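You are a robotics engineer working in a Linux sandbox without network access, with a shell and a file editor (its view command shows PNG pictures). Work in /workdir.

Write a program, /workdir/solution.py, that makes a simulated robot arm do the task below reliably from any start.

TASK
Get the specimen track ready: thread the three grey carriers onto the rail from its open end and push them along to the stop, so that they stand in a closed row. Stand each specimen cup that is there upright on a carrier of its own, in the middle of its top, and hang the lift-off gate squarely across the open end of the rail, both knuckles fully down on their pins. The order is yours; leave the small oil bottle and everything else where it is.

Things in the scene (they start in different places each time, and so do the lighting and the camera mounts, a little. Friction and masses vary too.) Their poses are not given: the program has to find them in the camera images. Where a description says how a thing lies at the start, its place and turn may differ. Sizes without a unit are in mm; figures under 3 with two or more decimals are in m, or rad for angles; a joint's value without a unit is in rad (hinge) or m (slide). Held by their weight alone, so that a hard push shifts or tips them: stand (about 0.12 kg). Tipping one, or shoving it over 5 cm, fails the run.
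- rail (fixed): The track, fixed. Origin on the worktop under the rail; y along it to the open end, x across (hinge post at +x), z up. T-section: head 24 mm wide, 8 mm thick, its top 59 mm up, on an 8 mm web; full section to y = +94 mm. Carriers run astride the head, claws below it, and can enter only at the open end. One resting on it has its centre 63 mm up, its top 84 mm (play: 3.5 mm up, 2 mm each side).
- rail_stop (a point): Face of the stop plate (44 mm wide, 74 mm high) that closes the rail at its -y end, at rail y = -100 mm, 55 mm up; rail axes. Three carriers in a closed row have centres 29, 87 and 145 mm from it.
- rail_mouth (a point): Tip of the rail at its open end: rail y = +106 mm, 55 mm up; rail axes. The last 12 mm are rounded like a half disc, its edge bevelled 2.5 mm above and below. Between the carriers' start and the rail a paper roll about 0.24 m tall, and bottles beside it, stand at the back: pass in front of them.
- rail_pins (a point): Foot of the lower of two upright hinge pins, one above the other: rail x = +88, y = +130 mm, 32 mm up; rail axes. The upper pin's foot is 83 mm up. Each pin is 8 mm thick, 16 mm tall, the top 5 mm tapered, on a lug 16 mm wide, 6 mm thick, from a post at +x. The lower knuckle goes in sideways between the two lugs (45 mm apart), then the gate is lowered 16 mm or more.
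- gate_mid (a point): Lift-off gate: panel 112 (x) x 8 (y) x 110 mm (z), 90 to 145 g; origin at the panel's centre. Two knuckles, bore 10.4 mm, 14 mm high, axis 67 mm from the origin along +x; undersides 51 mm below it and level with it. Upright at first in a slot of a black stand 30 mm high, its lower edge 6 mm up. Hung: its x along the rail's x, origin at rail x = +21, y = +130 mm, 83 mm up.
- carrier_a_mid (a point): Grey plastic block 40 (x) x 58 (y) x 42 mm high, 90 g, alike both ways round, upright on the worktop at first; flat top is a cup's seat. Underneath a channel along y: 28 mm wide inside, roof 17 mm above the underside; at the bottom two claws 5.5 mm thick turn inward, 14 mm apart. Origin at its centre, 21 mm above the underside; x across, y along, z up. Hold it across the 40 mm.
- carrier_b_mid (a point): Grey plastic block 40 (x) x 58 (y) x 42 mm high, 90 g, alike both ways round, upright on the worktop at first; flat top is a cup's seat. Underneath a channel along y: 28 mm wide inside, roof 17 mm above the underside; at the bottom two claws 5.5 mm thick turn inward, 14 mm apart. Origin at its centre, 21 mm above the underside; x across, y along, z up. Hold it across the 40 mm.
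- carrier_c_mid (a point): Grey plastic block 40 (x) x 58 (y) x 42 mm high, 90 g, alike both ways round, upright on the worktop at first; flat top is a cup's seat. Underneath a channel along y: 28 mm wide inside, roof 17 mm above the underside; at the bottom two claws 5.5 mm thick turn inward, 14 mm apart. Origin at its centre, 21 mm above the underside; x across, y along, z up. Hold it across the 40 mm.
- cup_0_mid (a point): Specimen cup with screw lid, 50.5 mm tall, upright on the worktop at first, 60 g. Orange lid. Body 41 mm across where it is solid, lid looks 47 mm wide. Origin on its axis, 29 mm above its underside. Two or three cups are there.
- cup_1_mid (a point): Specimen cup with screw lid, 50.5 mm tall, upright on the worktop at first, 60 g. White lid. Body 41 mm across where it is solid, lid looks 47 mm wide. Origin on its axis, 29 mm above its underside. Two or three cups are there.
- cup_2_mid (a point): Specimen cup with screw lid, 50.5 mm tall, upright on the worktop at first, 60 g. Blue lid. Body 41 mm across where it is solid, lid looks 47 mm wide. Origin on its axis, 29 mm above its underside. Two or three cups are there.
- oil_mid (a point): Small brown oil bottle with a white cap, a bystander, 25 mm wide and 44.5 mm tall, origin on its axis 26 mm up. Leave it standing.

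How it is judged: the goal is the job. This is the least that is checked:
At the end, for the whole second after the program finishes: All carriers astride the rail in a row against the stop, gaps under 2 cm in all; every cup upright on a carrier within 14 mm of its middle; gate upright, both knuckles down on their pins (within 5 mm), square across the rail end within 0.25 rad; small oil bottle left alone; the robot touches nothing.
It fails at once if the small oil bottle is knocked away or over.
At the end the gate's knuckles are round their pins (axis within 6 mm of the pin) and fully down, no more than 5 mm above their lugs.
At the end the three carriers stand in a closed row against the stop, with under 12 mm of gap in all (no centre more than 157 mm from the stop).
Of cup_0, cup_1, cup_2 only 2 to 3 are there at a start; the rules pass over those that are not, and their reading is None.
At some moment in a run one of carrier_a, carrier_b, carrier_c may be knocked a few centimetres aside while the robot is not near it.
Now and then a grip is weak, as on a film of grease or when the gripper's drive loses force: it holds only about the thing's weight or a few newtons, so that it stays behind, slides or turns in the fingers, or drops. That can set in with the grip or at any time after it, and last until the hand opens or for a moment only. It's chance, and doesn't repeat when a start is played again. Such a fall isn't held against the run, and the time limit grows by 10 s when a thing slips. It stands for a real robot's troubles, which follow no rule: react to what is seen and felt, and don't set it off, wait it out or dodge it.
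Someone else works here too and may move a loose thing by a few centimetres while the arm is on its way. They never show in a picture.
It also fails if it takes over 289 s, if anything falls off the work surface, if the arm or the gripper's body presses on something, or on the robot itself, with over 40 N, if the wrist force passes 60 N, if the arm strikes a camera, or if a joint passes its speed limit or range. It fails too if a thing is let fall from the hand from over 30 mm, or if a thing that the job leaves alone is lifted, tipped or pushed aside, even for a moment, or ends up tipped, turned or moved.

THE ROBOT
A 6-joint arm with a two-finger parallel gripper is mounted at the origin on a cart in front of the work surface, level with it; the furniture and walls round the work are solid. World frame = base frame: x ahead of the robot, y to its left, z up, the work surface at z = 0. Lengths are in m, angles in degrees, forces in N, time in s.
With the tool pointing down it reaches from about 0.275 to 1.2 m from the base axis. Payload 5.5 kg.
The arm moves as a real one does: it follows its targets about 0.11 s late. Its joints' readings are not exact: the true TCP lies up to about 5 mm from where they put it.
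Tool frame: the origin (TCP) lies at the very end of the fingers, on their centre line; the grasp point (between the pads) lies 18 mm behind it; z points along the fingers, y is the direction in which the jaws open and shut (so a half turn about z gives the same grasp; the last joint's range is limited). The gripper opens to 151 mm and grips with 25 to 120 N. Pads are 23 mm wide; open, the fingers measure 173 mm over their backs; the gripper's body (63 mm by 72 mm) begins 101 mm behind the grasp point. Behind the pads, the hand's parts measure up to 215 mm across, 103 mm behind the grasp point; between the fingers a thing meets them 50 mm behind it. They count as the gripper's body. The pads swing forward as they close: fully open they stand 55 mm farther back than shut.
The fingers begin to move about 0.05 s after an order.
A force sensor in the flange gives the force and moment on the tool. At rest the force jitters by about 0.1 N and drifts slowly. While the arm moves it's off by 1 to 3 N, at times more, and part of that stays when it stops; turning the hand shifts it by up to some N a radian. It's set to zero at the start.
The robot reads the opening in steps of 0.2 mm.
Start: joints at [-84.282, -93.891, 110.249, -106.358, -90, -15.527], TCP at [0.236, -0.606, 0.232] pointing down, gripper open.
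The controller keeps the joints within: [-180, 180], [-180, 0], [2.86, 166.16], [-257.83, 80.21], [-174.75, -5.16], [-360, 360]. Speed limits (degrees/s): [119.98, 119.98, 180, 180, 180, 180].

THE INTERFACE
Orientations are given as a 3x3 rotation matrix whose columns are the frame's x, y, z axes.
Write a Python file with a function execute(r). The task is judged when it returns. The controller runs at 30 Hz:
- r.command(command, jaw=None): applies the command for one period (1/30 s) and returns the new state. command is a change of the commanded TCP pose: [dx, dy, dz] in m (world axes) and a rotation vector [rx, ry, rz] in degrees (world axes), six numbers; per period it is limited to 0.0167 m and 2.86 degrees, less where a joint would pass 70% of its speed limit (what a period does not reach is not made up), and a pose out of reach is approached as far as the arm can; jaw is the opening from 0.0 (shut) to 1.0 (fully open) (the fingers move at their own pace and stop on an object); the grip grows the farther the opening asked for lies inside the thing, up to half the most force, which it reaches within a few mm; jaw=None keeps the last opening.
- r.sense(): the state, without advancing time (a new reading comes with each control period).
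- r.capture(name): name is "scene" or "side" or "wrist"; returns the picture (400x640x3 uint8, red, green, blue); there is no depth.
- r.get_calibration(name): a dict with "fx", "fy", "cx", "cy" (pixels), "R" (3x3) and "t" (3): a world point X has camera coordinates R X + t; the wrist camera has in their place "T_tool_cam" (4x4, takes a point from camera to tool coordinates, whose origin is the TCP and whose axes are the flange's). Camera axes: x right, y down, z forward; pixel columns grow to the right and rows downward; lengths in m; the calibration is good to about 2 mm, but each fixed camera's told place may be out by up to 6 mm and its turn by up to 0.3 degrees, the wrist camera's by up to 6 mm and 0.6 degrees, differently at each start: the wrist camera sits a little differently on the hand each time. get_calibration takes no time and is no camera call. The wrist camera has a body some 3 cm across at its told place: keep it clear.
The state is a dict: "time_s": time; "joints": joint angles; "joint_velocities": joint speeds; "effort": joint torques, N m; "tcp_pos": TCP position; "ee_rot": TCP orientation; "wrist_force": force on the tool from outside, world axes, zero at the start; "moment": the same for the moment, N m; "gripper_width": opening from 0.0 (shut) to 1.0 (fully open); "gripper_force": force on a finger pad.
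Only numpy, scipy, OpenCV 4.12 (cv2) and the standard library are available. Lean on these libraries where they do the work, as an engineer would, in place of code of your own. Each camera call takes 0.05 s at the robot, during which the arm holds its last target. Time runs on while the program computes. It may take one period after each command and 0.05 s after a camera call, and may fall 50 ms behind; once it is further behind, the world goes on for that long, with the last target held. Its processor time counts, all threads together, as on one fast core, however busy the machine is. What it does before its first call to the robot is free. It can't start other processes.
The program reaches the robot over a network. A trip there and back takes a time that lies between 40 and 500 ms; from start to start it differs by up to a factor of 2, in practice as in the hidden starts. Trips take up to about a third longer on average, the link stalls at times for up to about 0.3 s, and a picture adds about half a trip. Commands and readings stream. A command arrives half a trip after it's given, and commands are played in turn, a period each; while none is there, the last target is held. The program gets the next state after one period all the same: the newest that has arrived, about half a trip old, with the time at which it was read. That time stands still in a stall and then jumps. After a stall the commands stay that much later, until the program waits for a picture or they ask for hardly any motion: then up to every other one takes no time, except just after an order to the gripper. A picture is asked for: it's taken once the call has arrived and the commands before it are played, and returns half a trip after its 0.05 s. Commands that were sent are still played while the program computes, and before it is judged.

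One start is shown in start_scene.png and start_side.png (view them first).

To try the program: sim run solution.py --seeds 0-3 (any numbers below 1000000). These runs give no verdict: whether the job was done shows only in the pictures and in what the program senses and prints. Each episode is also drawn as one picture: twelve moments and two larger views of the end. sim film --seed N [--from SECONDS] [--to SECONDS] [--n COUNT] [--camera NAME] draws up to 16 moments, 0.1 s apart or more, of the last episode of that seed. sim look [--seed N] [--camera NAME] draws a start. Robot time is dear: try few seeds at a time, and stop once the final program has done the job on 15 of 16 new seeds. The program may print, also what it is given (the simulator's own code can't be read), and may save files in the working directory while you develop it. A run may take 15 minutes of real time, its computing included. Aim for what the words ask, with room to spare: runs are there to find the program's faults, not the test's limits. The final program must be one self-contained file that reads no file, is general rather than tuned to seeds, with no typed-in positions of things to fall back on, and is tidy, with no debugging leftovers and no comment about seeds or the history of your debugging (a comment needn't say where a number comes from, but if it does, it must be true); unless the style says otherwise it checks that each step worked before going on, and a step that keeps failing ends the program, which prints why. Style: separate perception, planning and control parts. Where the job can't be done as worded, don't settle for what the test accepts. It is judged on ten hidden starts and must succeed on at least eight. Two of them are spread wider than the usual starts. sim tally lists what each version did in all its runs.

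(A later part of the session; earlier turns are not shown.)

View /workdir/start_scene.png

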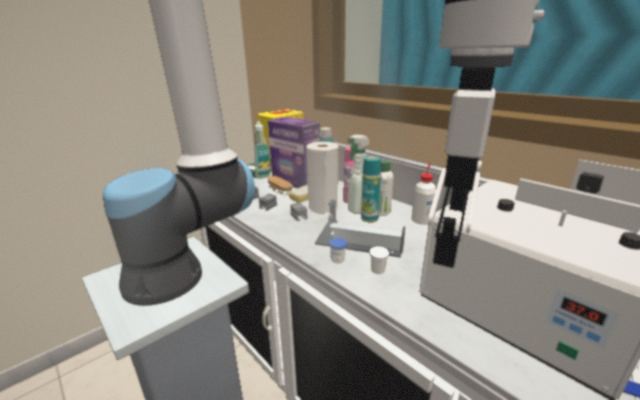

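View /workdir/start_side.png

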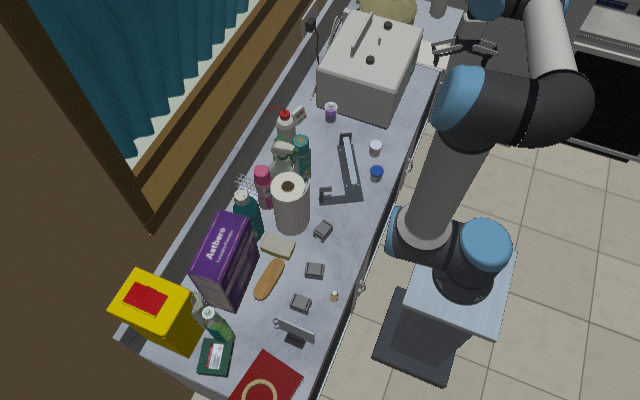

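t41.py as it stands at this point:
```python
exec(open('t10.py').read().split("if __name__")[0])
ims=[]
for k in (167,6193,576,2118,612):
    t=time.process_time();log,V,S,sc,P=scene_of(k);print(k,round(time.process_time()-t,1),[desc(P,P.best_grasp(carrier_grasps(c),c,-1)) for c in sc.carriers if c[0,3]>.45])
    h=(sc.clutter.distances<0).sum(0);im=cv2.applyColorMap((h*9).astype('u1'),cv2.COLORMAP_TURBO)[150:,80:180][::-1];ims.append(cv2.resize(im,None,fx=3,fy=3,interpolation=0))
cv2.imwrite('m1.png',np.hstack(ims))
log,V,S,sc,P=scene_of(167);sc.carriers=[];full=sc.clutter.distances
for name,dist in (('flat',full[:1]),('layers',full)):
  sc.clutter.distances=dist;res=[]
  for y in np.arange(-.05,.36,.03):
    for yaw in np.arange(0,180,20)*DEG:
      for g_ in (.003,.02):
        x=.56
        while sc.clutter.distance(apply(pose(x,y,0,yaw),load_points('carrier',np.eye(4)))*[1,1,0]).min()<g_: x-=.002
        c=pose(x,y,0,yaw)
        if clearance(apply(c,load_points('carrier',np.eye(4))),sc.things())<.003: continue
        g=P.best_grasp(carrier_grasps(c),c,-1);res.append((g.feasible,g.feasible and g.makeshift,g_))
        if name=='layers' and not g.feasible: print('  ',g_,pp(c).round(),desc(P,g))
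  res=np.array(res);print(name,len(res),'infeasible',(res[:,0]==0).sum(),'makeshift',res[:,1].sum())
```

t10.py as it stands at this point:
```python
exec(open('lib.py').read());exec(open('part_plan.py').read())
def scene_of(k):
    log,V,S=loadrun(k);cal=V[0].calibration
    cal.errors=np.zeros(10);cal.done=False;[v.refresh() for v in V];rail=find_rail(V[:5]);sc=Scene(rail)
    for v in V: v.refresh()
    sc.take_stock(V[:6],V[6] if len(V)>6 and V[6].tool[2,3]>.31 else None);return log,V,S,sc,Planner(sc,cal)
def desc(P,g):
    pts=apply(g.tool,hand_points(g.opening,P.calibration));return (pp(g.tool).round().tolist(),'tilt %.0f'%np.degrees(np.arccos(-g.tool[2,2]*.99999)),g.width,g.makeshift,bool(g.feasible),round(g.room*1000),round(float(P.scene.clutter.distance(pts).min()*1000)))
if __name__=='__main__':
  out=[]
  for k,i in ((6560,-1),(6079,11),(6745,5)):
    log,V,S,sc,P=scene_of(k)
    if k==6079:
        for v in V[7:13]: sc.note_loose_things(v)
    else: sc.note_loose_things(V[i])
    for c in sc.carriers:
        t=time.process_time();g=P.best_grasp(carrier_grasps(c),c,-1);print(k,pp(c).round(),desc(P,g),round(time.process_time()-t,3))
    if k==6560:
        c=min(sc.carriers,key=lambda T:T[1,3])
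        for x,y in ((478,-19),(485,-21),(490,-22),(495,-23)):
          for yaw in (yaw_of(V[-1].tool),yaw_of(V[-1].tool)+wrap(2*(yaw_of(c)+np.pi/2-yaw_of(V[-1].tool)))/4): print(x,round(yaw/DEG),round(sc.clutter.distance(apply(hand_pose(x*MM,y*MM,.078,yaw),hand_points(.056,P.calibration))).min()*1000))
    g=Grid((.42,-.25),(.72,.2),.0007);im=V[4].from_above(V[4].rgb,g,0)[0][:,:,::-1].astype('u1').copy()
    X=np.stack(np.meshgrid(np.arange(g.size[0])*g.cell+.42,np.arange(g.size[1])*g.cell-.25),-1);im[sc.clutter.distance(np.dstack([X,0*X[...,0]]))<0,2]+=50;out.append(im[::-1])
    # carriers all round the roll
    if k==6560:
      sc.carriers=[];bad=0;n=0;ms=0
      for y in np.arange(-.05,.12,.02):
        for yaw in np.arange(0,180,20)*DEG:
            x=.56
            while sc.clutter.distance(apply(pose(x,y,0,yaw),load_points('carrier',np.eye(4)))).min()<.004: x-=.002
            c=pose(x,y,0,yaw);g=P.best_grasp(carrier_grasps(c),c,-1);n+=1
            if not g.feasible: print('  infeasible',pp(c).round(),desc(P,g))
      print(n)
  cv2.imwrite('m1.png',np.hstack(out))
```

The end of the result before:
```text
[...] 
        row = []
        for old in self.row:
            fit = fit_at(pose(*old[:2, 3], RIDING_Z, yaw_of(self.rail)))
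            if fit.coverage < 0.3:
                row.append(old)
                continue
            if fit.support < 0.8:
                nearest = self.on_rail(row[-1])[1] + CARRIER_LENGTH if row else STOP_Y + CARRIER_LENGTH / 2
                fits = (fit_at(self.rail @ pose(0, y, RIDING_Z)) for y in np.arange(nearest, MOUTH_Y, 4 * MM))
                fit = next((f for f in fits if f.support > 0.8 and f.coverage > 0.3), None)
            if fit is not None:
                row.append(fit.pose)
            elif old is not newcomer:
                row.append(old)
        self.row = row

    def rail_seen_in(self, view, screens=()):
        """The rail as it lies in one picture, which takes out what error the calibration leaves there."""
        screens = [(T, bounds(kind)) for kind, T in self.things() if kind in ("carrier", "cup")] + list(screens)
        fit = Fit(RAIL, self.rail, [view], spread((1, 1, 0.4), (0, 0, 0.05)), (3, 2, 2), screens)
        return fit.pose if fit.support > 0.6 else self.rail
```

```bash
cd /workdir && cat part_geo.py part_rob.py part_ctl.py; python3 t41.py
```

```bash
cd /workdir && cat lib.py; cat > t42.py <<'E'
exec(open('t10.py').read().split("if __name__")[0])
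log,V,S,sc,P=scene_of(167)
print(len(V),[pp(c).round() for c in sc.carriers],pp(sc.gate).round())
cv2.imwrite('m2.png',np.vstack([np.hstack([V[5].rgb,V[6].rgb]),np.hstack([V[4].rgb,V[-1].rgb])])[:,:,::-1].clip(0,255).astype('u1'))
E
python3 t42.py
```

```text
import cv2
import numpy as np
from scipy.spatial.transform import Rotation

MM = 1e-3
DEG = np.pi / 180


# ======================================================================================
# Geometry
# ======================================================================================

def pose(x=0.0, y=0.0, z=0.0, yaw=0.0):
    """Upright pose as a 4x4 matrix."""
    c, s = np.cos(yaw), np.sin(yaw)
    return np.array([[c, -s, 0, x], [s, c, 0, y], [0, 0, 1, z], [0, 0, 0, 1.0]])


def hand_pose(x, y, z, yaw):
    """Tool pointing down; its x axis, the side the camera is on, points along yaw."""
    return pose(x, y, z, yaw) @ np.diag([1.0, -1, -1, 1])


def twist(v):
    """Pose from a shift and a rotation vector."""
    T = np.eye(4)
    T[:3, :3] = cv2.Rodrigues(np.asarray(v[3:6], float))[0]
    T[:3, 3] = v[:3]
    return T


def untwist(T):
    return np.r_[T[:3, 3], Rotation.from_matrix(T[:3, :3]).as_rotvec()]


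def inv(T):
    out = np.eye(4)
    out[:3, :3] = T[:3, :3].T
    out[:3, 3] = -T[:3, :3].T @ T[:3, 3]
    return out


def apply(T, points):
    return np.asarray(points) @ T[:3, :3].T + T[:3, 3]


def shifted(T, shift):
    """T moved by a shift in world axes."""
    out = T.copy()
    out[:3, 3] += shift
    return out


def yaw_of(T):
    return np.arctan2(T[1, 0], T[0, 0])


def wrap(angle):
    return (angle + np.pi) % (2 * np.pi) - np.pi


def gap(A, B):
    """Horizontal distance between two poses."""
    return np.linalg.norm(A[:2, 3] - B[:2, 3])


def box_corners(x, y, z):
    return np.array([[a, b, c] for a in x for b in y for c in z])


# ======================================================================================
# The robot's own shape
# ======================================================================================

FULL_OPENING = 151 * MM
FINGER_LINK = 80 * MM
SHOULDER_HEIGHT, UPPER_ARM, FOREARM = 0.1807, 0.6127, 0.57155
SIDE_OFFSET, WRIST_LINK, WRIST_TO_TCP = 0.17415, 0.11985, 0.399


def setback(opening):
    """How far the finger ends stand behind the TCP."""
    return FINGER_LINK - np.sqrt(FINGER_LINK ** 2 - (opening / 2) ** 2)


def hand_hulls(opening):
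    """Convex pieces of the hand in the tool frame, each given by a lower and an upper rectangle."""
    def level(depth, y0, y1, z):
        return box_corners((-depth, depth), (y0, y1), (z,)) * MM

    half, back = opening / 2 / MM, setback(opening) / MM
    hulls = [np.r_[level(13, -40, 40, -130), level(32, -40, 40, -155)]]
    for side in (1, -1):
        pad = side * half, side * (half + 11)
        knee = side * (half + 5), side * (half + 35)
        hulls.append(np.r_[level(11.5, *pad, -back), level(11.5, *pad, -back - 45)])
        hulls.append(np.r_[level(18, *knee, -back - 42), level(18, *knee, -back - 62)])
        hulls.append(np.r_[level(18, *knee, -back - 55), level(20, side * 8, side * 42, -130)])
    return hulls


def joint_lines(tool):
    """A point on, and the direction of, the axes of joints 2 to 5 for a tool pose."""
    wrist = tool[:3, 3] - WRIST_TO_TCP * tool[:3, 2]
    pan = np.arctan2(wrist[1], wrist[0]) - np.arcsin(SIDE_OFFSET / np.hypot(*wrist[:2]))
    ahead = np.array([np.cos(pan), np.sin(pan), 0])
    across = np.array([-np.sin(pan), np.cos(pan), 0])
    link = np.cross(tool[:3, 2], across)
    link /= np.linalg.norm(link)
    forearm_end = wrist - WRIST_LINK * link
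    out, up = forearm_end @ ahead, forearm_end[2] - SHOULDER_HEIGHT
    reach = np.hypot(out, up)
    lift = np.arctan2(up, out) + np.arccos((UPPER_ARM ** 2 + reach ** 2 - FOREARM ** 2) / (2 * UPPER_ARM * reach))
    shoulder = np.array([0, 0, SHOULDER_HEIGHT])
    elbow = shoulder + UPPER_ARM * (np.cos(lift) * ahead + [0, 0, np.sin(lift)])
    return np.array([shoulder, elbow, forearm_end, wrist]), np.array([across, across, across, link])


class Calibration:
    """The wrist camera's place on the hand and its white balance, and the offsets of the joint readings."""

    def __init__(self, told):
        self.focal = np.array([told["fx"], told["fy"]])
        self.centre = np.array([told["cx"], told["cy"]])
        self.told_mount = np.array(told["T_tool_cam"])
        self.errors = np.zeros(10)  # camera shift (3) and turn (3), offsets of joints 2 to 5
        self.done = False
        self.colour_gains = None

    @property
    def mount(self):
        return self.told_mount @ twist(self.errors[:6])

    def _correction(self, tool):
        points, axes = joint_lines(tool)
        turns = axes * self.errors[6:, None]
        return twist(np.r_[np.cross(points, turns).sum(0), turns.sum(0)])

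    def true_pose(self, reported):
        return self._correction(reported) @ reported

    def reported_pose(self, true):
        return inv(self._correction(true)) @ true


# ======================================================================================
# Control: moving, feeling and gripping
# ======================================================================================

PERIOD = 1 / 30


class StepFailed(Exception):
    """A step did not work, but may if it is tried again."""


class Arm:
    """The robot in calibrated coordinates."""

    CONTACT = 6.0  # N, above what the sensor is off by while the arm moves
    FIRM_GRIP = 35.0  # N; a sound grip gives about 60
    # How far the target may run ahead of the readings where contact is likely; the arm is stiffer up and down.
    LEVEL_LEAD, UPRIGHT_LEAD = 2.2 * MM, 1.2 * MM

    def __init__(self, robot):
        self.robot = robot
        self.calibration = Calibration(robot.get_calibration("wrist"))
        self.state = robot.sense()
        self.sent = self._reading()
        self.yaw = yaw_of(self.sent)
        self.jaw_order = None
        self.asked_opening = self.opening
        self.force_zero = np.zeros(3)

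    def _reading(self):
        T = np.eye(4)
        T[:3, :3], T[:3, 3] = self.state["ee_rot"], self.state["tcp_pos"]
        return T

    @property
    def pose(self):
        return self.calibration.true_pose(self._reading())

    @property
    def target(self):
        return self.calibration.true_pose(self.sent)

    @property
    def waypoint(self):
        return waypoint(self.target, self.yaw)

    @property
    def opening(self):
        return self.state["gripper_width"] * FULL_OPENING

    @property
    def grip_is_firm(self):
        return self.state["gripper_force"] > self.FIRM_GRIP

    @property
    def time(self):
        return self.state["time_s"]

    def step(self, T=None):
        """One control period, towards T or holding still."""
        goal = self.sent if T is None else self.calibration.reported_pose(T)
        shift = goal[:3, 3] - self.sent[:3, 3]
        turn = Rotation.from_matrix(goal[:3, :3] @ self.sent[:3, :3].T).as_rotvec(degrees=True)
        self.state = self.robot.command([*shift, *turn], self.jaw_order)
        self.jaw_order, self.sent = None, goal
        self.yaw += wrap(yaw_of(goal) - self.yaw)

    def hold(self, periods):
        for _ in range(periods):
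            self.step()

    def settle(self):
        """Wait for readings of the arm at rest on its target."""
        for _ in range(60):
            off = untwist(inv(self.sent) @ self._reading())
            still = np.abs(self.state["joint_velocities"]).max() < 0.6
            if still and np.linalg.norm(off[:3]) < 0.2 * MM and np.linalg.norm(off[3:]) < 0.05 * DEG:
                return
            self.step()
        self.sent = self._reading()

    def follow(self, path, speed=0.3, turn_rate=75 * DEG, loaded=False):
        """Run through waypoints with smooth starts, stops and corners.

        With a load the arm brakes, and False is returned, as soon as the grip weakens.
        """
        points = pace(path, speed * PERIOD, turn_rate * PERIOD)
        if len(points) < 2:
            return True
        window = np.hanning(min(len(points) + 7, 16))[1:-1]
        strides = np.transpose([np.convolve(column, window / window.sum()) for column in np.diff(points, axis=0).T])
        points = np.cumsum(np.r_[points[:1], strides], axis=0)
        index, rate, last = 0.0, 1.0, len(points) - 1
        while index < last and rate > 0:
            if rate < 1 or (loaded and not self.grip_is_firm):
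                rate -= 0.25
            index = min(index + rate, last)
            self.step(waypoint_pose(np.array([np.interp(index, np.arange(last + 1), column) for column in points.T])))
        return index == last

    def move(self, T, speed=0.2, loaded=False):
        return self.follow(np.array([self.waypoint, waypoint(T, self.yaw)]), speed, loaded=loaded)

    def rise(self, height, speed=0.15, loaded=False):
        return self.move(shifted(self.target, (0, 0, height)), speed, loaded)

    def look(self):
        self.hold(7)
        picture = self.robot.capture("wrist")
        self.state = self.robot.sense()
        self.settle()
        return View(picture, self._reading(), self.opening, self.calibration)

    def tare(self):
        self.settle()
        readings = []
        for _ in range(3):
            self.step()
            readings.append(self.state["wrist_force"])
        self.force_zero = np.mean(readings, 0)

    def feel(self, goal, speed, careful=()):
        """Move straight to a position until something is touched; returns the force felt, or None.

        `careful` lists stretches, as distances left to the goal, in which contact is likely. There
        the target stays just ahead of the readings, so that late readings cannot cause a hard push.
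        """
        start = self.target
        length = np.linalg.norm(goal - start[:3, 3])
        way = (goal - start[:3, 3]) / max(length, 1e-9)
        lead = self.UPRIGHT_LEAD if abs(way[2]) > 0.5 else self.LEVEL_LEAD
        sent = rate = 0.0
        acceleration = 0.4
        farthest, since = 0.0, self.time
        while True:
            reached = (self.pose[:3, 3] - start[:3, 3]) @ way
            force = self.state["wrist_force"] - self.force_zero
            if reached > farthest + 0.2 * MM:
                farthest, since = reached, self.time
            stuck = self.time - since > 1.5
            resisting = force - max(force @ way, 0) * way  # a push from behind is a contact being left
            if np.linalg.norm(resisting) > self.CONTACT or stuck:
                touched = min(reached, sent)
                for back in np.linspace(sent, touched, int((sent - touched) / (4 * MM)) + 2)[1:]:
                    self.step(shifted(start, way * back))
                return resisting
            if reached > length - 0.3 * MM:
                self.step(shifted(start, way * length))
                return None
            allowed = min([length] + [max(length - far, reached + lead) for far, near in careful
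                                      if reached + lead < length - near])
            rate = min(rate + acceleration * PERIOD, speed, np.sqrt(2 * acceleration * max(allowed - sent, 0)))
            sent = min(sent + rate * PERIOD, max(allowed, sent))
            self.step(shifted(start, way * sent))

    def slide(self, goal, speed, careful=()):
        """Like feel, but gives way to side forces. Returns how far short of the goal it was stopped."""
        goal = goal.copy()
        way = goal - self.target[:3, 3]
        way /= np.linalg.norm(way)
        for _ in range(12):
            force = self.feel(goal, speed, careful)
            left = (goal - self.target[:3, 3]) @ way
            if force is None:
                return 0.0
            against = -force @ way
            sideways = force + against * way
            if np.linalg.norm(sideways) < max(0.4 * against, 2.0):
                break
            give = 0.4 * MM * sideways / np.linalg.norm(sideways)
            goal += give
            self.step(shifted(self.target, give))
            self.hold(10)
            careful = [*careful, (left, left - 3 * MM)]
        return left

    def set_jaw(self, opening):
        self.asked_opening = opening
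        self.jaw_order = opening / FULL_OPENING

    def await_jaw(self):
        for _ in range(75):
            if abs(self.opening - self.asked_opening) < 1.5 * MM:
                return
            self.step()
        raise StepFailed("the fingers do not reach their opening")

    def open_to(self, opening):
        self.set_jaw(opening)
        self.await_jaw()

    def grip(self, width):
        """Close gently on a thing of a given width; True if it is held firmly."""
        squeezed = max(width - 8 * MM, 0)
        for opening in np.linspace(self.asked_opening, squeezed, int((self.asked_opening - squeezed) / (2 * MM)) + 2):
            self.set_jaw(opening)
            self.step()
        firm = 0
        for _ in range(40):
            self.step()
            firm = firm + 1 if self.grip_is_firm else 0
            if firm == 3:
                return self.holds(width)
        return False

    def holds(self, width):
        return -6 * MM < self.opening - width < 8 * MM


167 2.8 [([478.0, 260.0, 16.0, -103.0], 'tilt 0', 0.04, False, False, 20, -3)]
6193 2.6 [([491.0, 358.0, 18.0, -178.0], 'tilt 0', 0.058, True, True, 25, 25), ([460.0, 259.0, 16.0, -61.0], 'tilt 0', 0.04, False, True, 15, 15)]
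576 2.7 [([470.0, 93.0, 24.0, -86.0], 'tilt 0', 0.04, False, True, 89, 13), ([466.0, 290.0, 16.0, -74.0], 'tilt 0', 0.04, False, True, 11, 12)]
2118 2.7 [([465.0, 33.0, 16.0, -163.0], 'tilt 0', 0.04, False, True, 27, 18)]
612 2.5 [([466.0, 203.0, 16.0, -171.0], 'tilt 0', 0.04, False, True, 47, 42)]
flat 229 infeasible 28 makeshift 143.0
   0.003 [558. -50.   0.  20.] ([560.0, -56.0, 16.0, 110.0], 'tilt 0', 0.04, False, False, 32, -15)
   0.003 [560. -50.   0.  60.] ([559.0, -52.0, 19.0, -120.0], 'tilt 26', 0.058, True, False, 4, 3)
   0.003 [560. -50.   0.  80.] ([559.0, -58.0, 18.0, -100.0], 'tilt 0', 0.058, True, False, 38, -9)
   0.003 [560. -50.   0. 100.] ([555.0, -51.0, 21.0, 10.0], 'tilt 37', 0.04, True, False, 2, 3)
   0.003 [552. -50.   0. 120.] ([543.0, -55.0, 18.0, -150.0], 'tilt 14', 0.04, True, False, -5, 13)
   0.003 [502.  70.   0.  40.] ([494.0, 79.0, 24.0, 130.0], 'tilt 0', 0.04, False, False, 113, 3)
   0.003 [518.  70.   0. 140.] ([517.0, 71.0, 19.0, -40.0], 'tilt 26', 0.058, True, False, 88, -12)
   0.003 [522.  70.   0. 160.] ([520.0, 71.0, 19.0, -20.0], 'tilt 26', 0.058, True, False, 91, 3)
   0.003 [518. 100.   0.  20.] ([518.0, 100.0, 21.0, 20.0], 'tilt 37', 0.058, True, False, 70, -3)
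   0.003 [524. 100.   0.  40.] ([520.0, 105.0, 24.0, 130.0], 'tilt 0', 0.04, False, False, 123, -27)
   0.003 [518. 100.   0.  60.] ([511.0, 104.0, 19.0, -30.0], 'tilt 26', 0.04, True, False, 75, -4)
   0.003 [514. 100.   0. 140.] ([522.0, 109.0, 16.0, -130.0], 'tilt 0', 0.04, False, False, 108, -13)
   0.003 [508. 190.   0.  40.] ([504.0, 194.0, 21.0, -50.0], 'tilt 37', 0.04, True, False, 33, -9)
   0.003 [506. 190.   0. 140.] ([502.0, 186.0, 21.0, -130.0], 'tilt 37', 0.04, True, False, 54, 3)
   0.003 [500. 250.   0.  40.] ([499.0, 249.0, 19.0, -140.0], 'tilt 26', 0.058, True, False, 48, 3)
   0.003 [514. 280.   0.   0.] ([509.0, 280.0, 18.0, 180.0], 'tilt 14', 0.058, True, False, -4, 18)
   0.02 [496. 280.   0.   0.] ([496.0, 280.0, 18.0, 180.0], 'tilt 0', 0.058, True, False, -4, 13)
   0.003 [516. 310.   0.   0.] ([527.0, 310.0, 18.0, 0.0], 'tilt 14', 0.058, True, False, 3, 3)
   0.003 [508. 310.   0.  20.] ([504.0, 321.0, 16.0, -70.0], 'tilt 0', 0.04, False, False, 11, -13)
   0.003 [508. 310.   0. 100.] ([498.0, 308.0, 18.0, 10.0], 'tilt 14', 0.04, True, False, -7, 21)
   0.02 [486. 310.   0. 100.] ([474.0, 308.0, 16.0, -170.0], 'tilt 0', 0.04, False, False, -6, 28)
   0.003 [520. 340.   0.  20.] ([516.0, 350.0, 18.0, -70.0], 'tilt 14', 0.04, True, False, -8, 15)
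layers 229 infeasible 22 makeshift 125.0
```

```text
import pickle,time,glob,os
for f in ('geo','rob','fit','det'):
    if os.path.exists(f'part_{f}.py'): exec(open(f'part_{f}.py').read())
cv2.setNumThreads(1)
np.set_printoptions(precision=2,suppress=True,linewidth=170)
def load(f):
    o=pickle.load(open(f,'rb'));cal=Calibration(o[0][2]);V=[]
    for im,s,k in o:
        T=np.eye(4);T[:3,:3]=s['ee_rot'];T[:3,3]=s['tcp_pos'];V.append(View(im,T,s['gripper_width']*.151,cal))
    return cal,V
def pp(T): return np.r_[T[:3,3]*1000,yaw_of(T)/DEG]
def ortho(v,T,z,ext,res,step=.01):
    a,b=np.meshgrid(np.arange(ext[0],ext[1],res),np.arange(ext[3],ext[2],-res))
    u=v.pixels(apply(T,np.stack([a,b,0*a+z],-1))).astype('f4')
    O=np.clip(cv2.remap(v.rgb[:,:,::-1].copy(),u[...,0],u[...,1],cv2.INTER_CUBIC)*1.3,0,255).astype('u1')
    for x in np.arange(ext[0],ext[1],step): cv2.line(O,(round((x-ext[0])/res),0),(round((x-ext[0])/res),2000),(0,160,0) if abs(x)>1e-6 else (0,0,255))
    for x in np.arange(ext[3],ext[2],-step): cv2.line(O,(0,round((ext[3]-x)/res)),(2000,round((ext[3]-x)/res)),(0,160,0) if abs(x)>1e-6 else (0,0,255))
    return O
def draw(v,items,s=1.5,screens=()):
    im=cv2.resize(np.clip(v.rgb[:,:,::-1]*np.where(v.clear,1.2,.9)[...,None],0,255).astype('u1'),None,fx=s,fy=s,interpolation=cv2.INTER_CUBIC)
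    for sh,T in items:
        m=Matches(v,sh,T,2,screens);u=v.pixels(apply(T,sh.seen_from(apply(inv(T),v.camera[:3,3]))));ok=m.found.copy();ok[ok]=abs(m.residuals(T)[0])<.9
        for p,k,vi in zip(u,ok,m.visible): cv2.circle(im,tuple(np.round((p+.5)*s-.5).astype(int).tolist()),1,(0,255,0) if k else (0,0,255) if vi else (255,0,0),-1)
    return im

def loadrun(k):
    f=open(f'd/run{k}.pkl','rb');log={'s':[],'v':[],'ev':[],'cal':[]}
    while True:
        try: a,b=pickle.load(f);log[a].append(b)
        except Exception: break
    cal=Calibration(log['v'][0][2]);V=[]
    if log['cal']: cal.errors=log['cal'][0][1];cal.done=True
    for im,s,k in log['v']:
        T=np.eye(4);T[:3,:3]=s['ee_rot'];T[:3,3]=s['tcp_pos'];V.append(View(im,T,s['gripper_width']*.151,cal));V[-1].t=s['time_s']
    S=np.array(log['s']);S[:,9:12]=np.cumsum(S[:,9:12],0)+S[0,1:4];S[:,1:4]*=1000;S[:,9:12]*=1000
    return log,V,S
7 [array([396., 214.,   0.,   2.]), array([481., 272.,   0., 167.]), array([413., 121.,   0.,  99.])] [420. 366.  61. -19.]
```

View /workdir/m2.png

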